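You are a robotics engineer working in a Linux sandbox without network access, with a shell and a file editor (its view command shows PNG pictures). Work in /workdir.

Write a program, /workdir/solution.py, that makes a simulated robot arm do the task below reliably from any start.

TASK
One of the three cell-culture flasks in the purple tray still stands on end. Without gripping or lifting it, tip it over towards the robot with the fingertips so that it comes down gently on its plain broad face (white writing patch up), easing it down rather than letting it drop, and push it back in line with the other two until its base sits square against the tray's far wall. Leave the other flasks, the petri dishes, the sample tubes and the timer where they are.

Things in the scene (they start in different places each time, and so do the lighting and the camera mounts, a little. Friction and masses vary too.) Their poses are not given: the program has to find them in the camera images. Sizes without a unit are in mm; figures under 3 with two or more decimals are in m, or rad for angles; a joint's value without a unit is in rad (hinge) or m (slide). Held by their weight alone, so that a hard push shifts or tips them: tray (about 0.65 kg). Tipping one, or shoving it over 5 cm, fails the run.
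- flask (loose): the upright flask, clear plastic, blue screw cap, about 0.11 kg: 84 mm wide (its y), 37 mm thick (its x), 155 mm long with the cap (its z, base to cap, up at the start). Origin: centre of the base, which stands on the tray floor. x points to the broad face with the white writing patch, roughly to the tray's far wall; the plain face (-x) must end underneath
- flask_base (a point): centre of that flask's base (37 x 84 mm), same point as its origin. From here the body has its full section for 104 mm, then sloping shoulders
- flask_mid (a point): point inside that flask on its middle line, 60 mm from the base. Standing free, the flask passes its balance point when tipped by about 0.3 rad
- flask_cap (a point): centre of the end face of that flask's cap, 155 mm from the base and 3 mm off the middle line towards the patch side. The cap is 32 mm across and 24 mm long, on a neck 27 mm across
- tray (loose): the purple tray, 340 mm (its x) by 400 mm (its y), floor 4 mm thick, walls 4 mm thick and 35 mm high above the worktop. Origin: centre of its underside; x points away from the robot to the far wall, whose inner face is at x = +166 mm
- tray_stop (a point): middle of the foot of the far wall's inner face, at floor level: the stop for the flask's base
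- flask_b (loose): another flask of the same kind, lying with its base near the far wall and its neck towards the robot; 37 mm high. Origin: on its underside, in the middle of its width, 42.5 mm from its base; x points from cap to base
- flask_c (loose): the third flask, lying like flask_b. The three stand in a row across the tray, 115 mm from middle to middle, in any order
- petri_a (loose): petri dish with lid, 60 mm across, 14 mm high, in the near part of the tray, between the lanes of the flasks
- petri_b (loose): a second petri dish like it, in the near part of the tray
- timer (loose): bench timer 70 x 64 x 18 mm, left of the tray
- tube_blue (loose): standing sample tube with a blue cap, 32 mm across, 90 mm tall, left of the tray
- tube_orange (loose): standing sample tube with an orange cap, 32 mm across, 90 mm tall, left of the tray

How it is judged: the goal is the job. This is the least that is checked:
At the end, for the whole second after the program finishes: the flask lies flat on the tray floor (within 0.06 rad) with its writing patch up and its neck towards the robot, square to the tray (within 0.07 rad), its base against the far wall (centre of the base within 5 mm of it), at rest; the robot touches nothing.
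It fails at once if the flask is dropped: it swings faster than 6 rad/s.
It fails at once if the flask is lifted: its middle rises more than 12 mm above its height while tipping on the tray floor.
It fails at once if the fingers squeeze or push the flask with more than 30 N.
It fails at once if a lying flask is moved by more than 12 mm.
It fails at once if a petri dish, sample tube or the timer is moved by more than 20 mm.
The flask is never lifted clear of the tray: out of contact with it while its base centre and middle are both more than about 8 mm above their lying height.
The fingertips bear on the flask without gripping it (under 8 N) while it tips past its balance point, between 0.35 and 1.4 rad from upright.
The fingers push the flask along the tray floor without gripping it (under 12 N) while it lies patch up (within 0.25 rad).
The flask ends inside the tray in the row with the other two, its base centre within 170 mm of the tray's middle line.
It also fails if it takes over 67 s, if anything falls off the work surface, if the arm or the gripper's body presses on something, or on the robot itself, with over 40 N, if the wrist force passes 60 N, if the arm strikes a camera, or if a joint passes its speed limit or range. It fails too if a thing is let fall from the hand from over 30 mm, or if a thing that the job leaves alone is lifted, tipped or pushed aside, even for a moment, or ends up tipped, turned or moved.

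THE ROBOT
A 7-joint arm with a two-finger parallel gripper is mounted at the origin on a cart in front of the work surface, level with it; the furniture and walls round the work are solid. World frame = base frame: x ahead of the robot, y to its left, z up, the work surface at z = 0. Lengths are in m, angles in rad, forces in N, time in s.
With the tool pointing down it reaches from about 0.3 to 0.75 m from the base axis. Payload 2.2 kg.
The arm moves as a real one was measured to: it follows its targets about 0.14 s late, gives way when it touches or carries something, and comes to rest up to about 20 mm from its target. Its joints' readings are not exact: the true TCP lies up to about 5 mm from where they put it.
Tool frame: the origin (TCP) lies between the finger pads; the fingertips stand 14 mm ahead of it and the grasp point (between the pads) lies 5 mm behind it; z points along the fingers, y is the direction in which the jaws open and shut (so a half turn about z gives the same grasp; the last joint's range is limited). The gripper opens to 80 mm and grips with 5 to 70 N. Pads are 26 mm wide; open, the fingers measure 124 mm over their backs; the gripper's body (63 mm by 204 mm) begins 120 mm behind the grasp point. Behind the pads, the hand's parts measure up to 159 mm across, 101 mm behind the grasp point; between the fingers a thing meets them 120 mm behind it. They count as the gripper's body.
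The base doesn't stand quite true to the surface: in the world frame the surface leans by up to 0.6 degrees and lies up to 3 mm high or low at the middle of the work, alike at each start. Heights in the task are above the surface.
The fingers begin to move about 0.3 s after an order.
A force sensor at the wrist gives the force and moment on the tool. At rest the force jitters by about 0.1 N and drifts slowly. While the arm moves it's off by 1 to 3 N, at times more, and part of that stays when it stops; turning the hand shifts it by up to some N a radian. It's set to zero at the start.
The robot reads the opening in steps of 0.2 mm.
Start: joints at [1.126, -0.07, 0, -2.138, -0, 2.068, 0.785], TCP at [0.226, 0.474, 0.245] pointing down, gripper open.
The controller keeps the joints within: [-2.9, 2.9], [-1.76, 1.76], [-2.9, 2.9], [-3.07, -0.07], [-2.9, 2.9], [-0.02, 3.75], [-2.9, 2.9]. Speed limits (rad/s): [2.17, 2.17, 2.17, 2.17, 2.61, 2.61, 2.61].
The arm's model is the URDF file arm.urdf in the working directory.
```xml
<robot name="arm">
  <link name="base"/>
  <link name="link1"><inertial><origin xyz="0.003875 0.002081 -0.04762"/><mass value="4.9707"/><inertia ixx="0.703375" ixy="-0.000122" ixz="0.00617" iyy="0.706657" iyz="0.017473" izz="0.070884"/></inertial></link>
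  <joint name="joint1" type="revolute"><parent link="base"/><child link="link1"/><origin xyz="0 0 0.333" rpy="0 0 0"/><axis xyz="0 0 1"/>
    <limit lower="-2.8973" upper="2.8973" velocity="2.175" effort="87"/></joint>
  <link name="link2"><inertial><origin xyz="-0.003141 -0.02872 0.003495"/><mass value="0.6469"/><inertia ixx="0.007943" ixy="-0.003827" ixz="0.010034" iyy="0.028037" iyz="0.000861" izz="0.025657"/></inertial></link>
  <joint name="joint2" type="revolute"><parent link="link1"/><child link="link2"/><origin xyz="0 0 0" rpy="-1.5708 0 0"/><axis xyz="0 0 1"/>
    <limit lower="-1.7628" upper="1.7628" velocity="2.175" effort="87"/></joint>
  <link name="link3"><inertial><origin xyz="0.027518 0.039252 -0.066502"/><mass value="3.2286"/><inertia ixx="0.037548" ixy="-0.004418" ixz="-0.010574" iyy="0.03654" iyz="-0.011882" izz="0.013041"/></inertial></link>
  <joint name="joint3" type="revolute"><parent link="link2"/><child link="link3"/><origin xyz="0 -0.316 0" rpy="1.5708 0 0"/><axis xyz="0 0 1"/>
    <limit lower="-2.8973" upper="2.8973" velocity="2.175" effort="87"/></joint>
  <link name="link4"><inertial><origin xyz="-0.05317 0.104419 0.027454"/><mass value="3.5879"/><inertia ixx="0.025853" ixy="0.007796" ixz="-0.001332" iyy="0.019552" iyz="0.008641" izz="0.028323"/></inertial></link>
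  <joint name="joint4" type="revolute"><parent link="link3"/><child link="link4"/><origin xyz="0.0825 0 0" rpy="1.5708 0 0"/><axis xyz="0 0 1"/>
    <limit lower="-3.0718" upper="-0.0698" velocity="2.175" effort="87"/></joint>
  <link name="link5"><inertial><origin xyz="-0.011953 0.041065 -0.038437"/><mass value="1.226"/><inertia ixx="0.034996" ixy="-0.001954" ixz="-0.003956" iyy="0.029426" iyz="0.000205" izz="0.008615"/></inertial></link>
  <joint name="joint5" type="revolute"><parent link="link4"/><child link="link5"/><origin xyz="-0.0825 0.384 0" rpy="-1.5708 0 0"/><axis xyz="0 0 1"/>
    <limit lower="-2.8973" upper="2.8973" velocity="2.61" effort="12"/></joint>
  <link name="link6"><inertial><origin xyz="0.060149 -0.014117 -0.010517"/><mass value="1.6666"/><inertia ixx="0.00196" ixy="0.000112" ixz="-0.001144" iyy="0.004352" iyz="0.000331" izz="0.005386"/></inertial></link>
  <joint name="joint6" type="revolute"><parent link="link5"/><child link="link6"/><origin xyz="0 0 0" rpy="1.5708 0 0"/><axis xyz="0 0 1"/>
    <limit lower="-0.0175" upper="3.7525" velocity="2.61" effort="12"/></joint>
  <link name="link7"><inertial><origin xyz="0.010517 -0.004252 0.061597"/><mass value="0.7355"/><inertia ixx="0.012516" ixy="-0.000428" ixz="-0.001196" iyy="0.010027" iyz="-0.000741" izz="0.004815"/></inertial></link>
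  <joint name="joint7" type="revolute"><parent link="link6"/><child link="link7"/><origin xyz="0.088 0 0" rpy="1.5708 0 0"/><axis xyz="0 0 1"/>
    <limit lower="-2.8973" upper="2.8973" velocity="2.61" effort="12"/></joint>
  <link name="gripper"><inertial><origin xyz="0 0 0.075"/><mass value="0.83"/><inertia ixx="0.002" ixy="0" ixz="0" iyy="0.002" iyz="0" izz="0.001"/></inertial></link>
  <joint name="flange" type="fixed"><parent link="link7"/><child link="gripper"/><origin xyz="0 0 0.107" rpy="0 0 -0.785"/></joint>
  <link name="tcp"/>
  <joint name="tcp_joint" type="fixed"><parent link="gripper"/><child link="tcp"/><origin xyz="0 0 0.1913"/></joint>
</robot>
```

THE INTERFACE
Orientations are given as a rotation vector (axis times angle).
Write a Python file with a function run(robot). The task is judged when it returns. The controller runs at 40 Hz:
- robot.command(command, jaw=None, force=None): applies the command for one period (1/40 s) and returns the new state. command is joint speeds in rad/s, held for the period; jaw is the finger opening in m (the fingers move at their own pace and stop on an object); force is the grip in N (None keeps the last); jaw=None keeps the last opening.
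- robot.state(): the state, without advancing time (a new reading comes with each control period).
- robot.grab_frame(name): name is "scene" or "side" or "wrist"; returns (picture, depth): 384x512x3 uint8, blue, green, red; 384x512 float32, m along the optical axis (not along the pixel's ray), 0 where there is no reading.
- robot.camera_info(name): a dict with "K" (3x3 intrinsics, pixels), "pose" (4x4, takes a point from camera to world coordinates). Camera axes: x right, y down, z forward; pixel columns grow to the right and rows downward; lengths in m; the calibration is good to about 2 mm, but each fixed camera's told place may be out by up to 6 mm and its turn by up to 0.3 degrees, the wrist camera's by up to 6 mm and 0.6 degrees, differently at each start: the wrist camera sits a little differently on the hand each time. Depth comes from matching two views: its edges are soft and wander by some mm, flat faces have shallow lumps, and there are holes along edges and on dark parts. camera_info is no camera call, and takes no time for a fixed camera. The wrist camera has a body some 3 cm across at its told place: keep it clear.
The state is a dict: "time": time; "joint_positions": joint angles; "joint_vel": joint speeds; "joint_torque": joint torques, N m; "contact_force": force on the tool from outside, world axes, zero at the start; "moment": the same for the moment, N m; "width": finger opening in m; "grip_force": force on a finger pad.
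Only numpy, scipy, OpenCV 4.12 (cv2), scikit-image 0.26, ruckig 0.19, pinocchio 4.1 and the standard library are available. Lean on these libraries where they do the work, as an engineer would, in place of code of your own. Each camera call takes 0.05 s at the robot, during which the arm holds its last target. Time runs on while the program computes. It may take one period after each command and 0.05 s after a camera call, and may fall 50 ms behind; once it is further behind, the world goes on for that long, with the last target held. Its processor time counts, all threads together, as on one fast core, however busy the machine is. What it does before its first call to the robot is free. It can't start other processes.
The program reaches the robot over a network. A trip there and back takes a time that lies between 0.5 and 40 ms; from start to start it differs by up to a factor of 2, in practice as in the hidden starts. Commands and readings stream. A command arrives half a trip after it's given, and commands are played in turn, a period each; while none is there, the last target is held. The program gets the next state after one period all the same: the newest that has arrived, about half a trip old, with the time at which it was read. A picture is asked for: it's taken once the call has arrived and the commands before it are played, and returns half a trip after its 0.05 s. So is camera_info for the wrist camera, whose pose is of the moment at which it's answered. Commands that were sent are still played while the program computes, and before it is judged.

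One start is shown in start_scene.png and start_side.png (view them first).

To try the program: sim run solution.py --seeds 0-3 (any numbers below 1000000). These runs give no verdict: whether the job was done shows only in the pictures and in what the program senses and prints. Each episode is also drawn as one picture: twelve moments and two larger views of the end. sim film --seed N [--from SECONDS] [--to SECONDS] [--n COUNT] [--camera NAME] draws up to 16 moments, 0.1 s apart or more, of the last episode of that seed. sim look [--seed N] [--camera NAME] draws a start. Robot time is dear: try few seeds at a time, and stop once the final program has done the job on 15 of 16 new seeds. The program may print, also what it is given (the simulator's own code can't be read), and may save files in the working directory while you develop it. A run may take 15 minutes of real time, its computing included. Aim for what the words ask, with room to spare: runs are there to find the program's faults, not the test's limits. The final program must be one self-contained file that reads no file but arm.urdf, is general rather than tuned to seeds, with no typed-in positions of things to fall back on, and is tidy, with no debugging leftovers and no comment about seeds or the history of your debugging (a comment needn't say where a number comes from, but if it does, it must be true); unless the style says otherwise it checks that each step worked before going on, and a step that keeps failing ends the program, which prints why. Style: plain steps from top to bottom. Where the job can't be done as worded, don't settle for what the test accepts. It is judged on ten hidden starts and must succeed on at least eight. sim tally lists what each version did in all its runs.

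View /workdir/start_scene.png

View /workdir/start_side.png

```bash
cd /workdir; ls -la; sim --help; nproc; cat arm.urdf | tail -20
```

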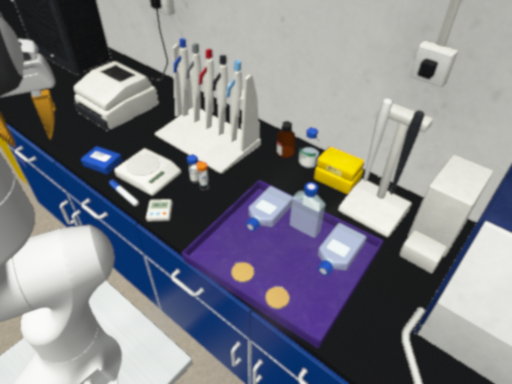

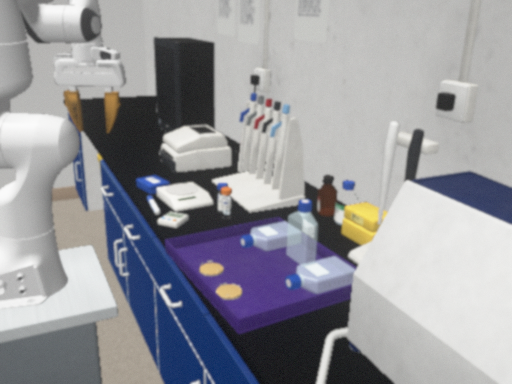

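```text
total 544
drwxr-xr-x  3 agent agent   4096 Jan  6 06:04 .
drwxr-xr-x 23 root  root    4096 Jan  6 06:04 ..
-rw-r--r--  1 agent agent   3568 Jan  1  1970 arm.urdf
drwxr-xr-x  2 agent agent   4096 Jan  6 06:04 pics
-rw-r--r--  1 agent agent 246556 Jan  1  1970 start_scene.png
-rw-r--r--  1 agent agent 287873 Jan  1  1970 start_side.png
usage: sim [-h] {run,look,film,tally} ...

positional arguments:
  {run,look,film,tally}

options:
  -h, --help            show this help message and exit
4
  <link name="link3"><inertial><origin xyz="0.027518 0.039252 -0.066502"/><mass value="3.2286"/><inertia ixx="0.037548" ixy="-0.004418" ixz="-0.010574" iyy="0.03654" iyz="-0.011882" izz="0.013041"/></inertial></link>
  <joint name="joint3" type="revolute"><parent link="link2"/><child link="link3"/><origin xyz="0 -0.316 0" rpy="1.5708 0 0"/><axis xyz="0 0 1"/>
    <limit lower="-2.8973" upper="2.8973" velocity="2.175" effort="87"/></joint>
  <link name="link4"><inertial><origin xyz="-0.05317 0.104419 0.027454"/><mass value="3.5879"/><inertia ixx="0.025853" ixy="0.007796" ixz="-0.001332" iyy="0.019552" iyz="0.008641" izz="0.028323"/></inertial></link>
  <joint name="joint4" type="revolute"><parent link="link3"/><child link="link4"/><origin xyz="0.0825 0 0" rpy="1.5708 0 0"/><axis xyz="0 0 1"/>
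    <limit lower="-3.0718" upper="-0.0698" velocity="2.175" effort="87"/></joint>
  <link name="link5"><inertial><origin xyz="-0.011953 0.041065 -0.038437"/><mass value="1.226"/><inertia ixx="0.034996" ixy="-0.001954" ixz="-0.003956" iyy="0.029426" iyz="0.000205" izz="0.008615"/></inertial></link>
  <joint name="joint5" type="revolute"><parent link="link4"/><child link="link5"/><origin xyz="-0.0825 0.384 0" rpy="-1.5708 0 0"/><axis xyz="0 0 1"/>
    <limit lower="-2.8973" upper="2.8973" velocity="2.61" effort="12"/></joint>
  <link name="link6"><inertial><origin xyz="0.060149 -0.014117 -0.010517"/><mass value="1.6666"/><inertia ixx="0.00196" ixy="0.000112" ixz="-0.001144" iyy="0.004352" iyz="0.000331" izz="0.005386"/></inertial></link>
  <joint name="joint6" type="revolute"><parent link="link5"/><child link="link6"/><origin xyz="0 0 0" rpy="1.5708 0 0"/><axis xyz="0 0 1"/>
    <limit lower="-0.0175" upper="3.7525" velocity="2.61" effort="12"/></joint>
  <link name="link7"><inertial><origin xyz="0.010517 -0.004252 0.061597"/><mass value="0.7355"/><inertia ixx="0.012516" ixy="-0.000428" ixz="-0.001196" iyy="0.010027" iyz="-0.000741" izz="0.004815"/></inertial></link>
  <joint name="joint7" type="revolute"><parent link="link6"/><child link="link7"/><origin xyz="0.088 0 0" rpy="1.5708 0 0"/><axis xyz="0 0 1"/>
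    <limit lower="-2.8973" upper="2.8973" velocity="2.61" effort="12"/></joint>
  <link name="gripper"><inertial><origin xyz="0 0 0.075"/><mass value="0.83"/><inertia ixx="0.002" ixy="0" ixz="0" iyy="0.002" iyz="0" izz="0.001"/></inertial></link>
  <joint name="flange" type="fixed"><parent link="link7"/><child link="gripper"/><origin xyz="0 0 0.107" rpy="0 0 -0.785"/></joint>
  <link name="tcp"/>
  <joint name="tcp_joint" type="fixed"><parent link="gripper"/><child link="tcp"/><origin xyz="0 0 0.1913"/></joint>
</robot>
```

```bash
cd /workdir; for c in run look film tally; do sim $c --help; done; ls pics; python3 -c "import matplotlib; print(matplotlib.__version__)"; python3 -c "import mujoco"; python3 --version; sim tally
```

```text
usage: sim run [-h] [--seeds SEEDS] [--film] program

positional arguments:
  program

options:
  -h, --help     show this help message and exit
  --seeds SEEDS
  --film
usage: sim look [-h] [--seed SEED] [--camera CAMERA]

options:
  -h, --help       show this help message and exit
  --seed SEED
  --camera CAMERA
usage: sim film [-h] [--seed SEED] [--from START] [--to STOP] [--n N]
                [--camera CAMERA]

options:
  -h, --help       show this help message and exit
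  --seed SEED
  --from START
  --to STOP
  --n N
  --camera CAMERA
usage: sim tally [-h] [program]

positional arguments:
  program

options:
  -h, --help  show this help message and exit
Python 3.13.15
no runs yet
Traceback (most recent call last):
  File "<string>", line 1, in <module>
    import matplotlib; print(matplotlib.__version__)
    ^^^^^^^^^^^^^^^^^
ModuleNotFoundError: No module named 'matplotlib'
```

```bash
cd /workdir; mkdir -p dev; cat > dev/probe0.py <<'E'
import numpy as np, pickle, time
def run(robot):
    d={}
    print(robot.state())
    for n in ("scene","side","wrist"):
        d[n]=(robot.grab_frame(n),robot.camera_info(n))
        print(n,d[n][1])
    d['state']=robot.state()
    pickle.dump(d,open('/workdir/dev/p0_%d.pkl'%int(time.time()*1000),'wb'))
E
sim run dev/probe0.py --seeds 0; ls dev pics; for s in 1 2 3; do sim look --seed $s; done
```

```text
seed 0: ran (1.45 s)
  peaks (forces smoothed over 0.04 s; joint_speed as a share of its limit): {'wrist_N': 0.02, 'joint_speed': 0.0}
  printed:
    {'time': 0.0, 'joint_positions': array([ 1.12599868e+00, -7.01619364e-02,  2.87621090e-06, -2.13905831e+00,
           -1.96965002e-07,  2.06779469e+00,  7.85002864e-01]), 'joint_vel': array([-3.73309187e-03, -1.44027496e-03, -3.18280420e-03,  7.14294092e-05,
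            1.95060514e-03,  5.71946298e-03,  4.58127566e-04]), 'joint_torque': array([ -0.13955808, -27.84034117,  -0.19674085,  22.82723829,
             0.55416363,   2.44758199,  -0.06189651]), 'contact_force': array([0., 0., 0.]), 'moment': array([-0.00165816, -0.00107256, -0.00249413]), 'grip_force': 0.0, 'width': 0.080472}
    scene {'K': array([[403.1683548 ,   0.        , 258.79053388],
           [  0.        , 403.1683548 , 192.38930063],
           [  0.        ,   0.        ,   1.        ]]), 'pose': array([[ 0.6150997 , -0.5639505 ,  0.55101016, -0.05567201],
           [-0.78794517, -0.41469007,  0.45516432, -0.50695645],
           [-0.02819171, -0.71413723, -0.6994378 ,  0.8432019 ],
           [ 0.        ,  0.        ,  0.        ,  1.        ]])}
    side {'K': array([[511.10913445,   0.        , 258.79954548],
           [  0.        , 511.10913445, 196.0520759 ],
           [  0.        ,   0.        ,   1.        ]]), 'pose': array([[ 0.88355482, -0.18230792,  0.43138696, -0.0368269 ],
           [-0.46756948, -0.29099265,  0.8346868 , -1.12440148],
           [-0.02663958, -0.93919492, -0.34234958,  0.56660744],
           [ 0.        ,  0.        ,  0.        ,  1.        ]])}
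    wrist {'K': array([[272.88602422,   0.        , 254.90675436],
           [  0.        , 272.88602422, 191.23193745],
           [  0.        ,   0.        ,   1.        ]]), 'pose': array([[ 9.03057967e-01, -4.17755701e-01, -9.98322685e-02,
             2.73186309e-01],
           [-4.29518693e-01, -8.78334724e-01, -2.09861393e-01,
             5.26849675e-01],
           [-1.53547349e-05,  2.32396828e-01, -9.72621054e-01,
             4.16810596e-01],
           [ 0.00000000e+00,  0.00000000e+00,  0.00000000e+00,
             1.00000000e+00]])}
1 run
dev:
p0_1799216108239.pkl
probe0.py

pics:
picture: /workdir/pics/look_1.png
picture: /workdir/pics/look_2.png
picture: /workdir/pics/look_3.png
```

```bash
cd /workdir; cat > dev/v0.py <<'E'
import pickle,glob,cv2,numpy as np
d=pickle.load(open(sorted(glob.glob('dev/p0_*'))[-1],'rb'))
rows=[]
for n in ("scene","side","wrist"):
    (im,dep),info=d[n]
    K,T=info['K'],info['pose']
    v,u=np.mgrid[:384,:512]
    P=np.stack([(u-K[0,2])/K[0,0]*dep,(v-K[1,2])/K[1,1]*dep,dep],-1)@T[:3,:3].T+T[:3,3]
    h=cv2.applyColorMap(np.clip((P[...,2]+.02)/.2*255,0,255).astype(np.uint8),cv2.COLORMAP_TURBO);h[dep==0]=0
    rows.append(np.hstack([im,h]))
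cv2.imwrite('dev/v.png',cv2.resize(np.vstack(rows),None,fx=1.5,fy=1.5))
E
python3 dev/v0.py
```

View /workdir/dev/v.png

View /workdir/pics/look_1.png

View /workdir/pics/look_2.png

View /workdir/pics/look_3.png

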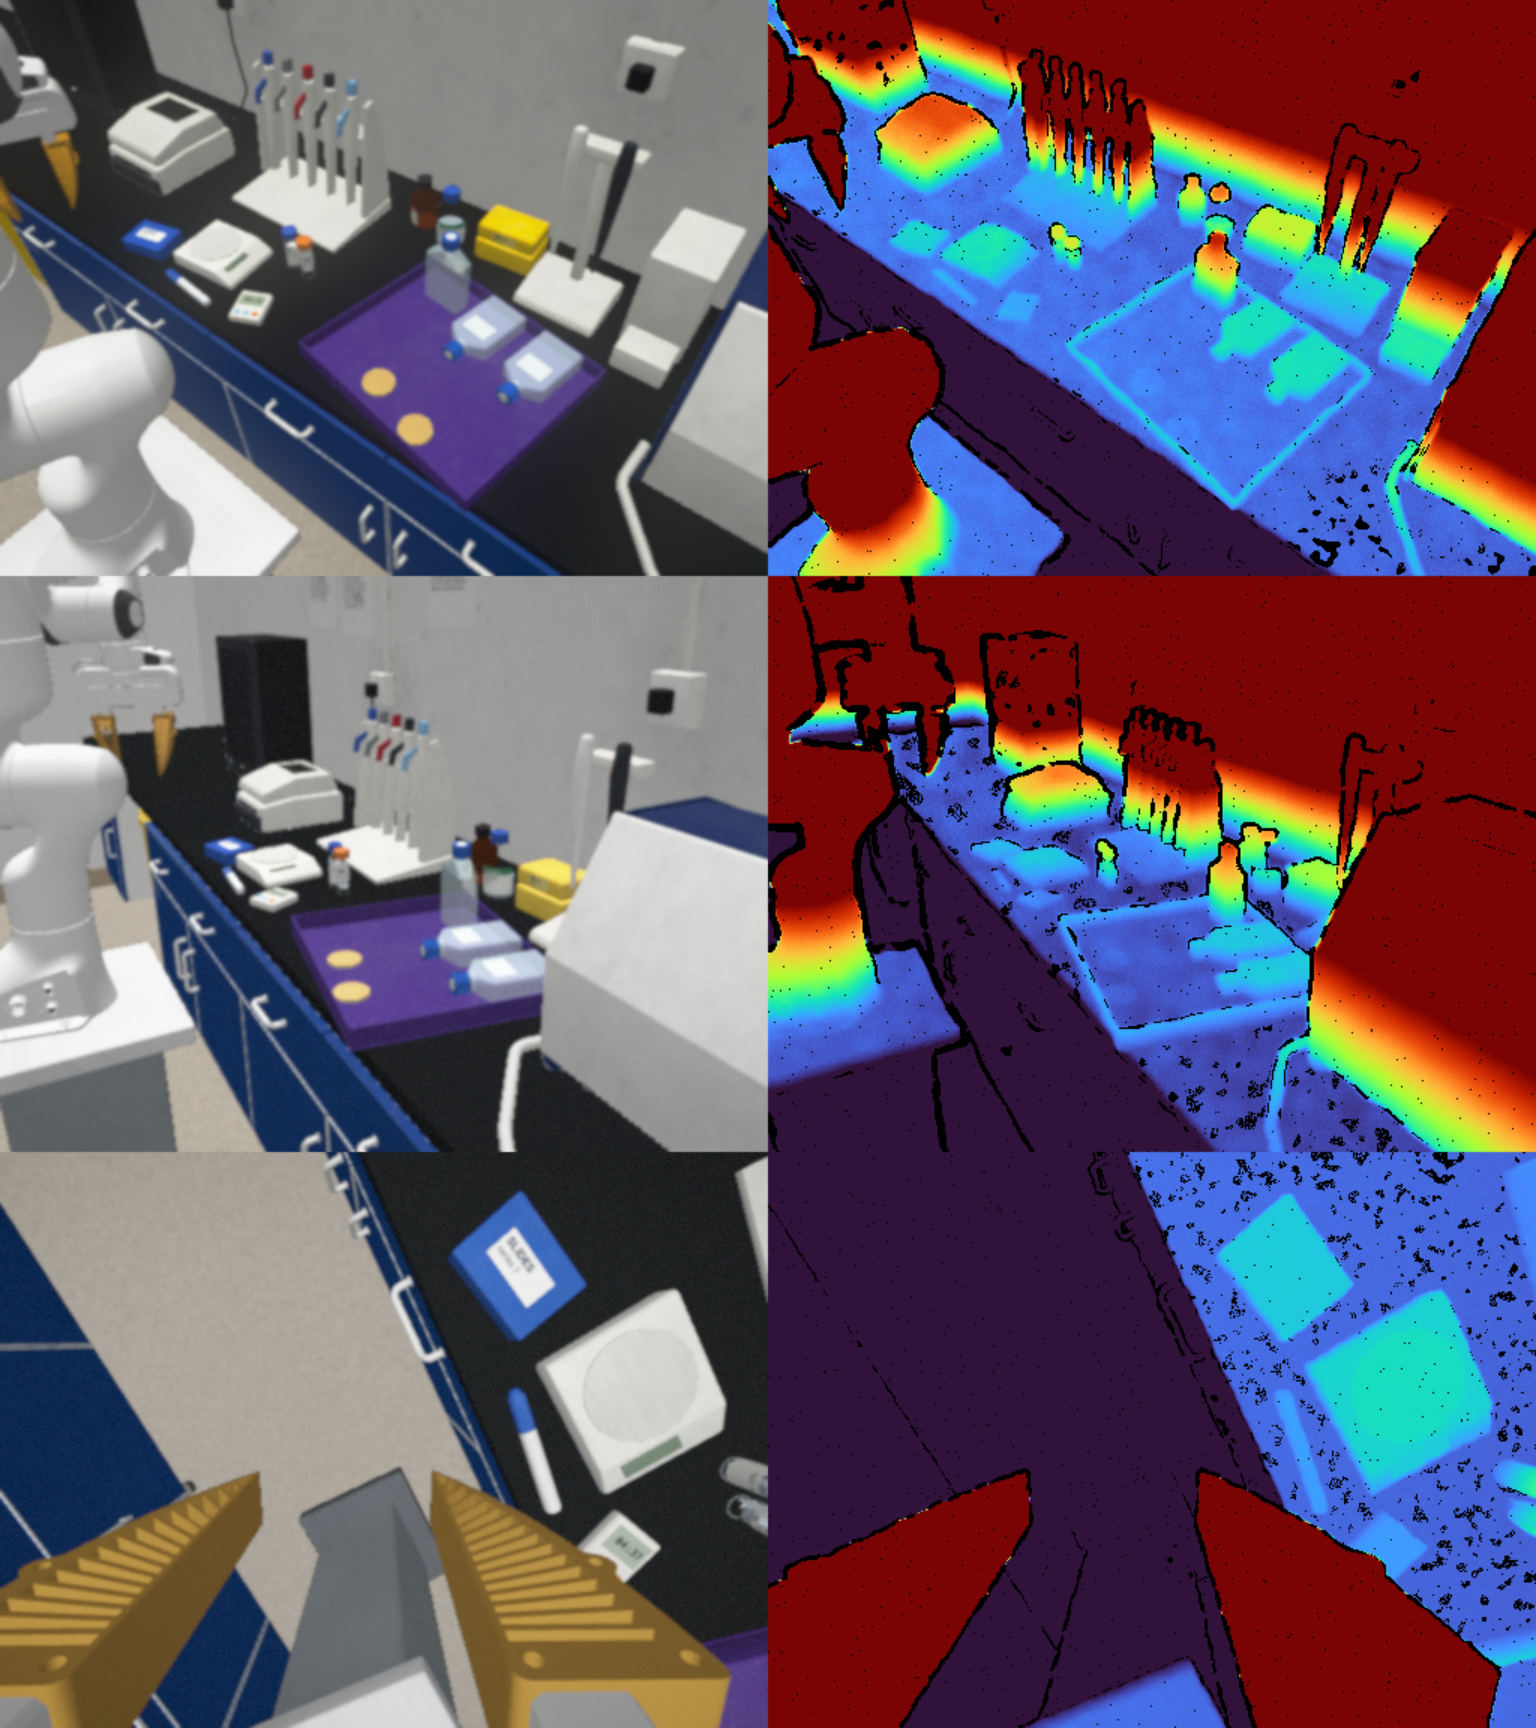

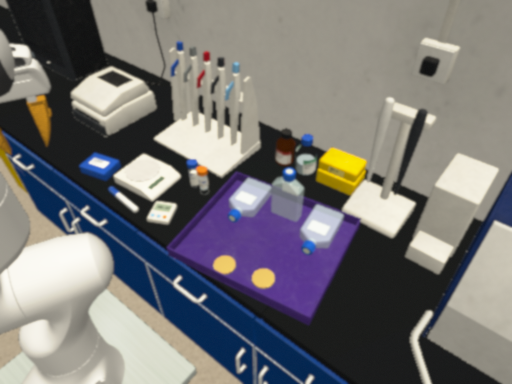

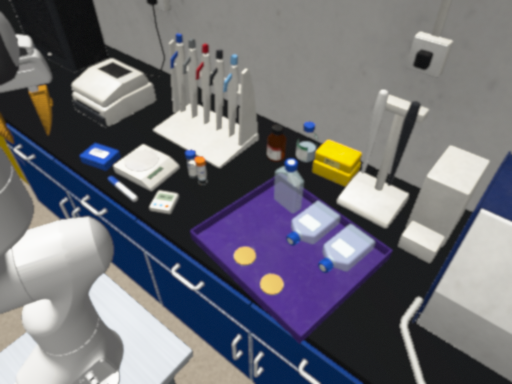

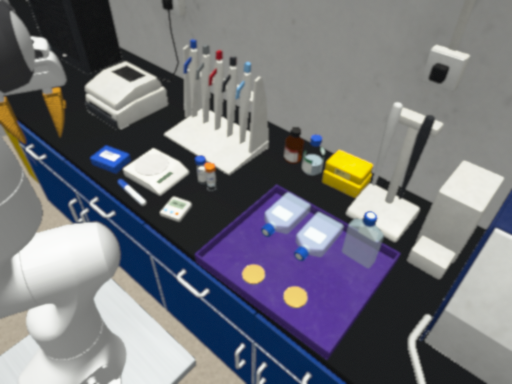

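```bash
cd /workdir; cat > dev/v1.py <<'E'
import pickle,glob,cv2,numpy as np, pinocchio as pin
np.set_printoptions(precision=4,suppress=True)
d=pickle.load(open(sorted(glob.glob('dev/p0_*'))[-1],'rb'))
def cloud(n):
    (im,dep),info=d[n]
    K,T=info['K'],info['pose']
    v,u=np.mgrid[:384,:512]
    P=np.stack([(u-K[0,2])/K[0,0]*dep,(v-K[1,2])/K[1,1]*dep,dep],-1)@T[:3,:3].T+T[:3,3]
    return P[dep>0],im[dep>0]
P,C=[np.vstack(a) for a in zip(cloud('scene'),cloud('side'))]
def plot(a,b,c,C,ar,br,s,g):
    im=np.full((int((br[1]-br[0])*s),int((ar[1]-ar[0])*s),3),60,np.uint8)
    for i in np.argsort(c):
        cv2.circle(im,(int((a[i]-ar[0])*s),int((br[1]-b[i])*s)),1,C[i].tolist(),-1)
    for x in np.arange(np.ceil(ar[0]/g)*g,ar[1],g):
        cv2.line(im,(int((x-ar[0])*s),0),(int((x-ar[0])*s),9999),(0,140,0));cv2.putText(im,'%.2f'%x,(int((x-ar[0])*s),12),0,.35,(0,255,255))
    for x in np.arange(np.ceil(br[0]/g)*g,br[1],g):
        cv2.line(im,(0,int((br[1]-x)*s)),(9999,int((br[1]-x)*s)),(0,140,0));cv2.putText(im,'%.2f'%x,(0,int((br[1]-x)*s)),0,.35,(0,255,255))
    return im
m=(P[:,2]>-.02)&(P[:,2]<.6)
a=plot(P[m,0],P[m,1],P[m,2],C[m],(0.1,1.1),(-.6,.5),900,.1)
m&=abs(P[:,1])<.35
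b=plot(P[m,0],P[m,2],-P[m,1],C[m],(0.1,1.1),(-.3,.8),900,.1)
cv2.imwrite('dev/v.png',np.hstack([a,b]))
M=pin.buildModelFromUrdf('arm.urdf');D=M.createData();pin.framesForwardKinematics(M,D,d['state']['joint_positions'])
T=D.oMf[M.getFrameId('tcp')].homogeneous;print(T);print(np.linalg.inv(T)@d['wrist'][1]['pose'])
P,C=cloud('wrist');P=(P-T[:3,3])@T[:3,:3];m=P[:,2]<.05
P,C=P[m],C[m]
cv2.imwrite('dev/w.png',np.hstack([plot(P[:,1],P[:,2],P[:,0],C,(-.08,.08),(-.14,.03),5000,.01),plot(P[:,0],P[:,2],P[:,1],C,(-.08,.08),(-.14,.03),5000,.01)]))
E
python3 dev/v1.py
```

View /workdir/dev/v.png

View /workdir/dev/w.png

```text
[[ 0.4303  0.9027 -0.0005  0.2257]
 [ 0.9027 -0.4303 -0.001   0.4735]
 [-0.0011 -0.     -1.      0.2446]
 [ 0.      0.      0.      1.    ]]
[[ 0.0008 -0.9729 -0.2313  0.0684]
 [ 1.      0.0008  0.0002  0.0199]
 [ 0.     -0.2313  0.9729 -0.1723]
 [ 0.      0.      0.      1.    ]]
```

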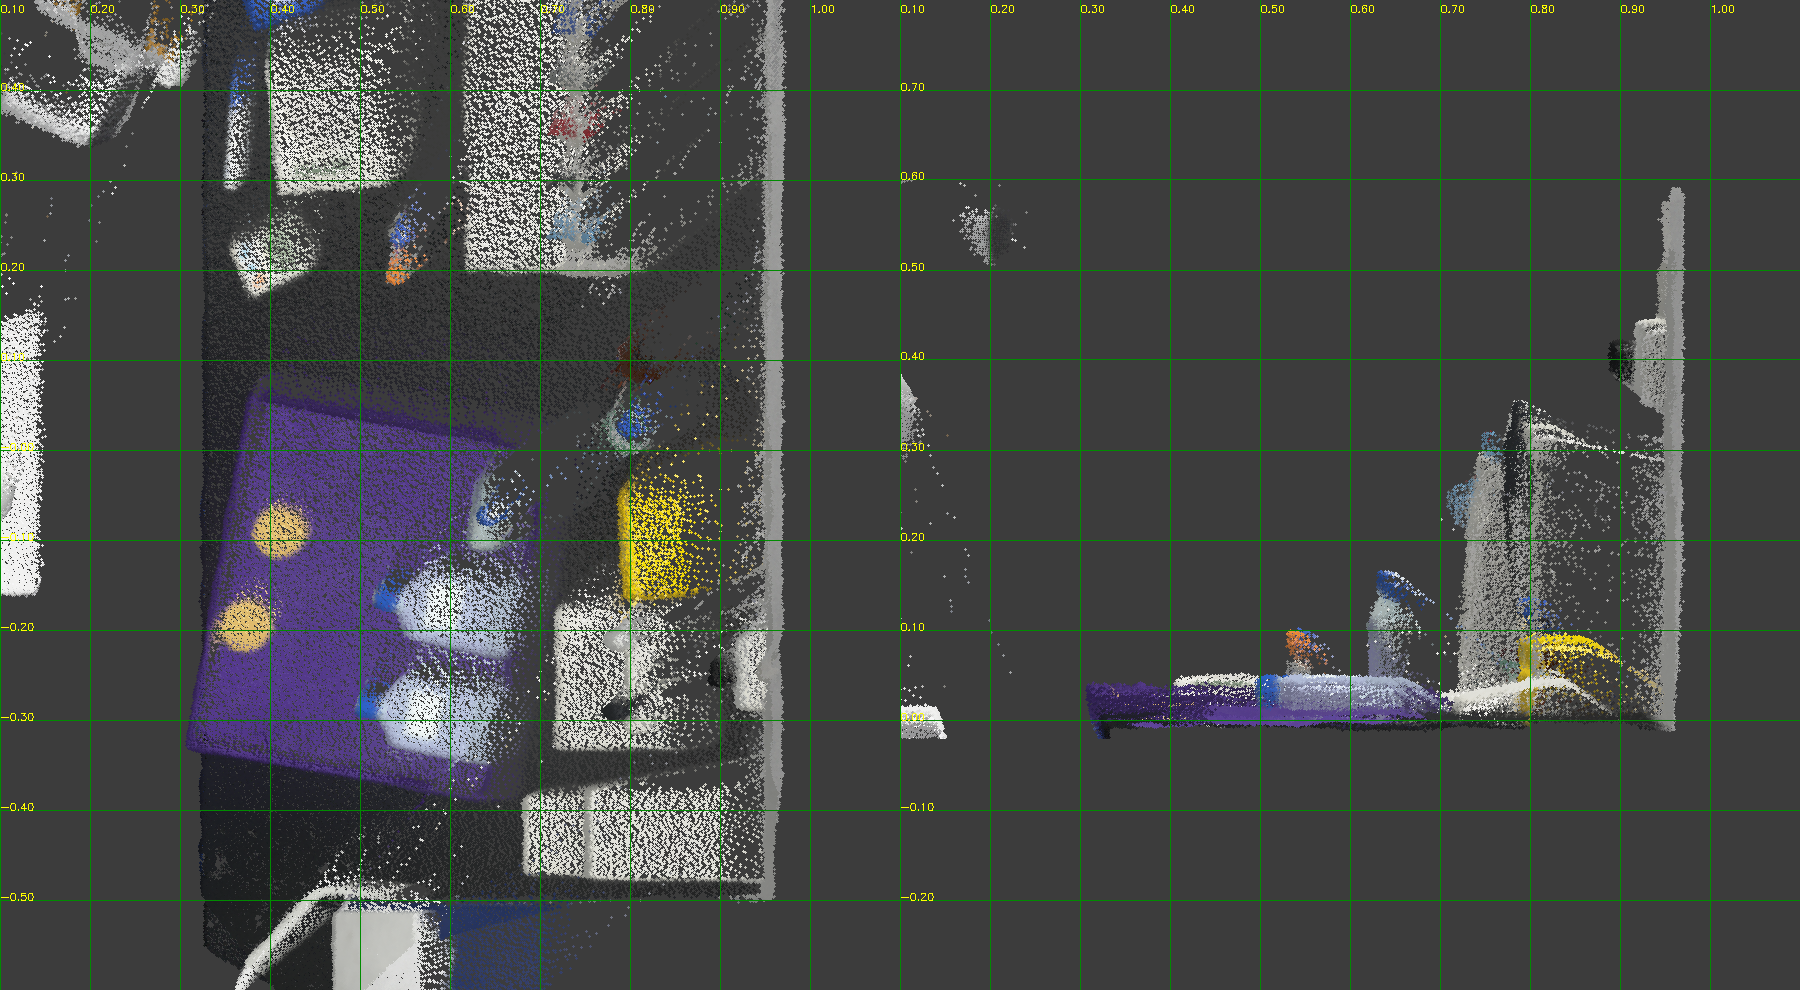

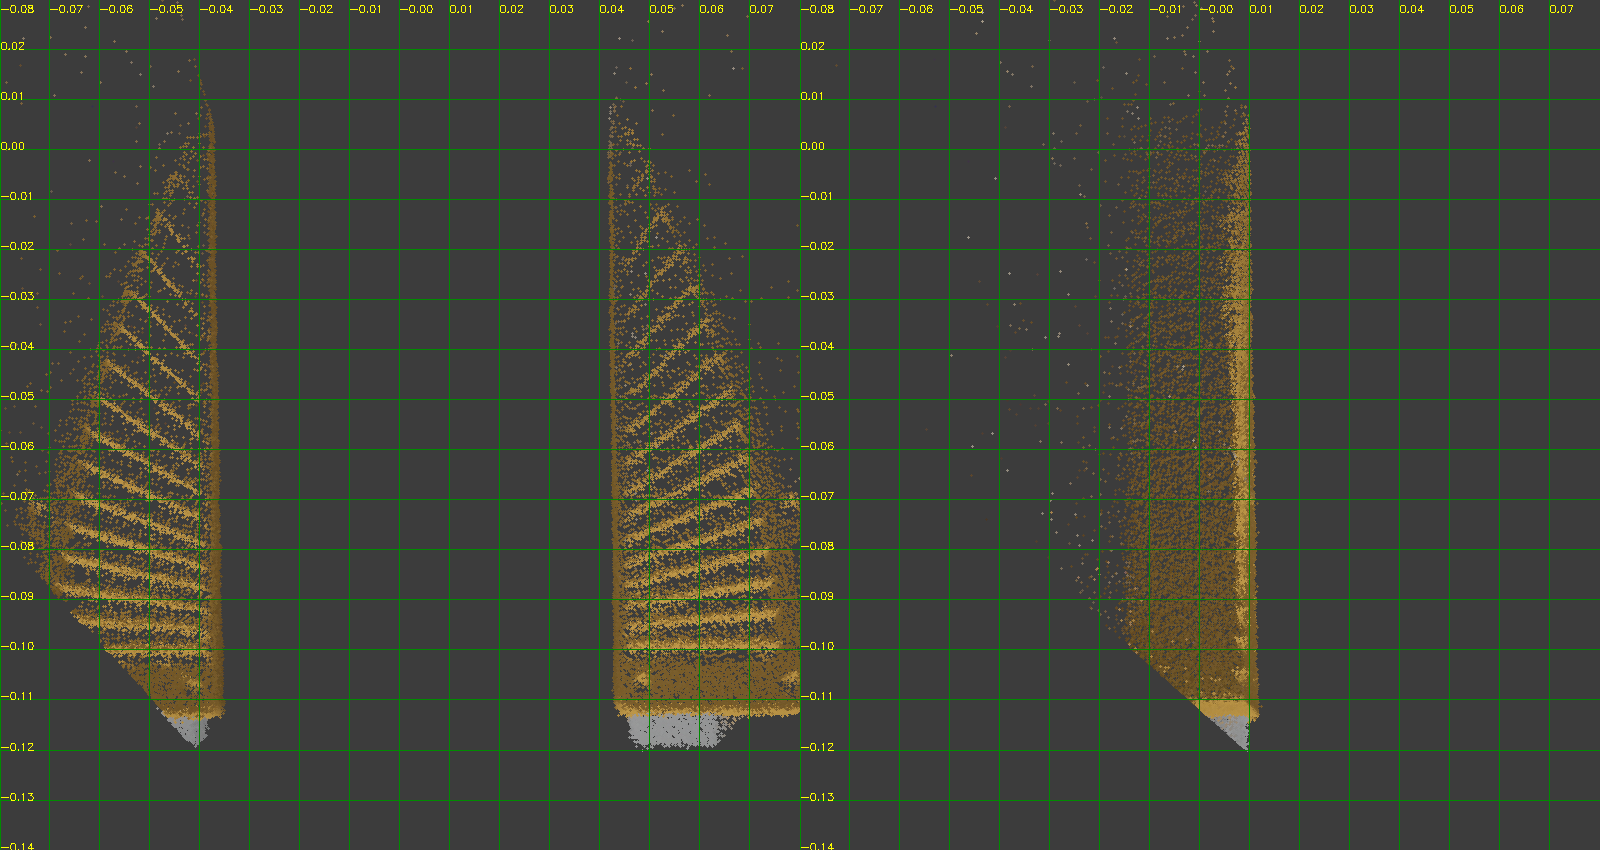

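```bash
cd /workdir; cat > dev/probe1.py <<'E'
import numpy as np, pickle, time
def run(robot):
    d={}
    for n in ("scene","wrist"):
        d[n]=(robot.grab_frame(n),robot.camera_info(n))
    d['state']=robot.state()
    k=int(abs(d['scene'][1]['pose'][0,3])*1e7)
    print(k)
    pickle.dump(d,open('/workdir/dev/p1_%d.pkl'%k,'wb'))
E
sim run dev/probe1.py --seeds 0-11 | grep -v peaks | tr '\n' ' '
cat > dev/v2.py <<'E'
import pickle,glob,cv2,numpy as np, pinocchio as pin
np.set_printoptions(precision=4,suppress=True,linewidth=200)
M=pin.buildModelFromUrdf('arm.urdf');D=M.createData()
for f in sorted(glob.glob('dev/p1_*')):
    d=pickle.load(open(f,'rb'))
    (im,dep),info=d['scene']
    K,T=info['K'],info['pose']
    v,u=np.mgrid[:384,:512]
    P=np.stack([(u-K[0,2])/K[0,0]*dep,(v-K[1,2])/K[1,1]*dep,dep],-1)@T[:3,:3].T+T[:3,3]
    hsv=cv2.cvtColor(im,cv2.COLOR_BGR2HSV)
    m=cv2.inRange(hsv,(122,90,30),(145,255,255))
    n,l,st,_=cv2.connectedComponentsWithStats(m);m=(l==1+st[1:,4].argmax())&(dep>0)
    rim=P[m&(P[...,2]>.018)]
    (cx,cy),(w,h),a=cv2.minAreaRect(P[m][:,:2].astype(np.float32))
    a=(np.radians(a)+np.pi/4)%(np.pi/2)-np.pi/4
    R=np.array([[np.cos(a),-np.sin(a)],[np.sin(a),np.cos(a)]])
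    L=(P[...,:2]-[cx,cy])@R
    ins=(abs(L[...,0])<.165)&(abs(L[...,1])<.19)&(dep>0)
    cap=ins&(P[...,2]>.135)&(P[...,2]<.18)
    c=np.median(L[cap],0)
    face=ins&(P[...,2]>.05)&(P[...,2]<.1)&(abs(L[...,1]-c[1])<.028)
    k=np.polyfit(L[face][:,1]-c[1],L[face][:,0],1)
    o=(cv2.inRange(hsv,(10,60,100),(30,255,255))>0)&ins
    n,l,st,_=cv2.connectedComponentsWithStats(o.astype(np.uint8))
    ds=[L[l==i].mean(0) for i in range(1,n) if st[i,4]>80]
    pin.framesForwardKinematics(M,D,d['state']['joint_positions']);X=np.linalg.inv(D.oMf[M.getFrameId('tcp')].homogeneous)@d['wrist'][1]['pose']
    print(f[7:],np.array([cx,cy,a,w,h]),np.median(hsv[m],0),'cap',c,'yaw,face',k*[-1,1],ds,X[:3,3])
E
echo; python3 dev/v2.py
```

```text
seed 0: ran (1.4 s)   printed:     556720 seed 1: ran (1.4 s)   printed:     394880 seed 2: ran (1.4 s)   printed:     602948 seed 3: ran (1.4 s)   printed:     507210 seed 4: ran (1.4 s)   printed:     447023 seed 5: ran (1.4 s)   printed:     506489 seed 6: ran (1.4 s)   printed:     379522 seed 7: ran (1.4 s)   printed:     688767 seed 8: ran (1.4 s)   printed:     707638 seed 9: ran (1.4 s)   printed:     585133 seed 10: ran (1.4 s)   printed:     688417 seed 11: ran (1.4 s)   printed:     682659 12 run 
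379522.pkl [ 0.5244 -0.136  -0.0418  0.4286  0.3699] [130. 146. 141.] cap [0.1021 0.0951] yaw,face [0.1655 0.0909] [array([-0.1374,  0.0482]), array([-0.1403, -0.0735])] [ 0.0684  0.0199 -0.1723]
394880.pkl [ 0.5287 -0.0462  0.1591  0.3843  0.4381] [132. 144. 138.] cap [ 0.0915 -0.0198] yaw,face [0.0889 0.0802] [array([-0.1424,  0.0363]), array([-0.131 , -0.0687])] [ 0.0684  0.0199 -0.1723]
447023.pkl [ 0.5357 -0.1149 -0.1486  0.4363  0.378 ] [129. 146. 137.] cap [ 0.0983 -0.0187] yaw,face [0.0044 0.0868] [array([-0.1082,  0.0376]), array([-0.1074, -0.0706])] [ 0.0684  0.0199 -0.1723]
506489.pkl [ 0.5367 -0.0727 -0.0718  0.4357  0.3845] [129. 156. 139.] cap [0.0889 0.0942] yaw,face [0.178  0.0755] [array([-0.131 ,  0.0437]), array([-0.1405, -0.0682])] [ 0.0684  0.0199 -0.1723]
507210.pkl [ 0.5157 -0.1535  0.0308  0.3816  0.4285] [130. 148. 152.] cap [ 0.0942 -0.1271] yaw,face [-0.0102  0.0801] [array([-0.1235,  0.0474]), array([-0.1094, -0.0718])] [ 0.0684  0.0199 -0.1723]
556720.pkl [ 0.5243 -0.1533 -0.1748  0.4309  0.3728] [129. 142. 138.] cap [0.0991 0.0991] yaw,face [0.1863 0.089 ] [array([-0.1237,  0.04  ]), array([-0.1407, -0.0687])] [ 0.0684  0.0199 -0.1723]
585133.pkl [ 0.5361 -0.1436  0.1003  0.3851  0.427 ] [130. 155. 139.] cap [ 0.0963 -0.0084] yaw,face [-0.0014  0.0833] [array([-0.1222,  0.0437]), array([-0.1186, -0.0619])] [ 0.0684  0.0199 -0.1722]
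602948.pkl [ 0.5187 -0.1398 -0.1423  0.4358  0.3796] [130. 152. 145.] cap [0.0931 0.0962] yaw,face [0.095  0.0847] [array([-0.1204,  0.0408]), array([-0.1292, -0.067 ])] [ 0.0684  0.0199 -0.1722]
682659.pkl [ 0.5078 -0.1215 -0.1585  0.4324  0.3773] [130. 150. 144.] cap [ 0.0972 -0.1318] yaw,face [0.0269 0.0857] [array([-0.1136,  0.0427]), array([-0.1256, -0.07  ])] [ 0.0684  0.0199 -0.1722]
688417.pkl [ 0.5364 -0.1577 -0.1289  0.4296  0.3724] [131. 139. 139.] cap [0.0999 0.0985] yaw,face [0.2432 0.0874] [array([-0.1394,  0.0476]), array([-0.1332, -0.0648])] [ 0.0684  0.0199 -0.1723]
688767.pkl [ 0.527  -0.0608 -0.1044  0.437   0.3768] [130. 145. 135.] cap [ 0.0977 -0.1321] yaw,face [0.2752 0.0856] [array([-0.1216,  0.0464]), array([-0.1209, -0.0781])] [ 0.0684  0.0199 -0.1723]
707638.pkl [ 0.5237 -0.052   0.0979  0.3794  0.4327] [129. 141. 138.] cap [0.0914 0.0977] yaw,face [-0.0018  0.0768] [array([-0.1256,  0.0436]), array([-0.1417, -0.0725]), array([-0.1331,  0.1124])] [ 0.0684  0.0199 -0.1723]
```

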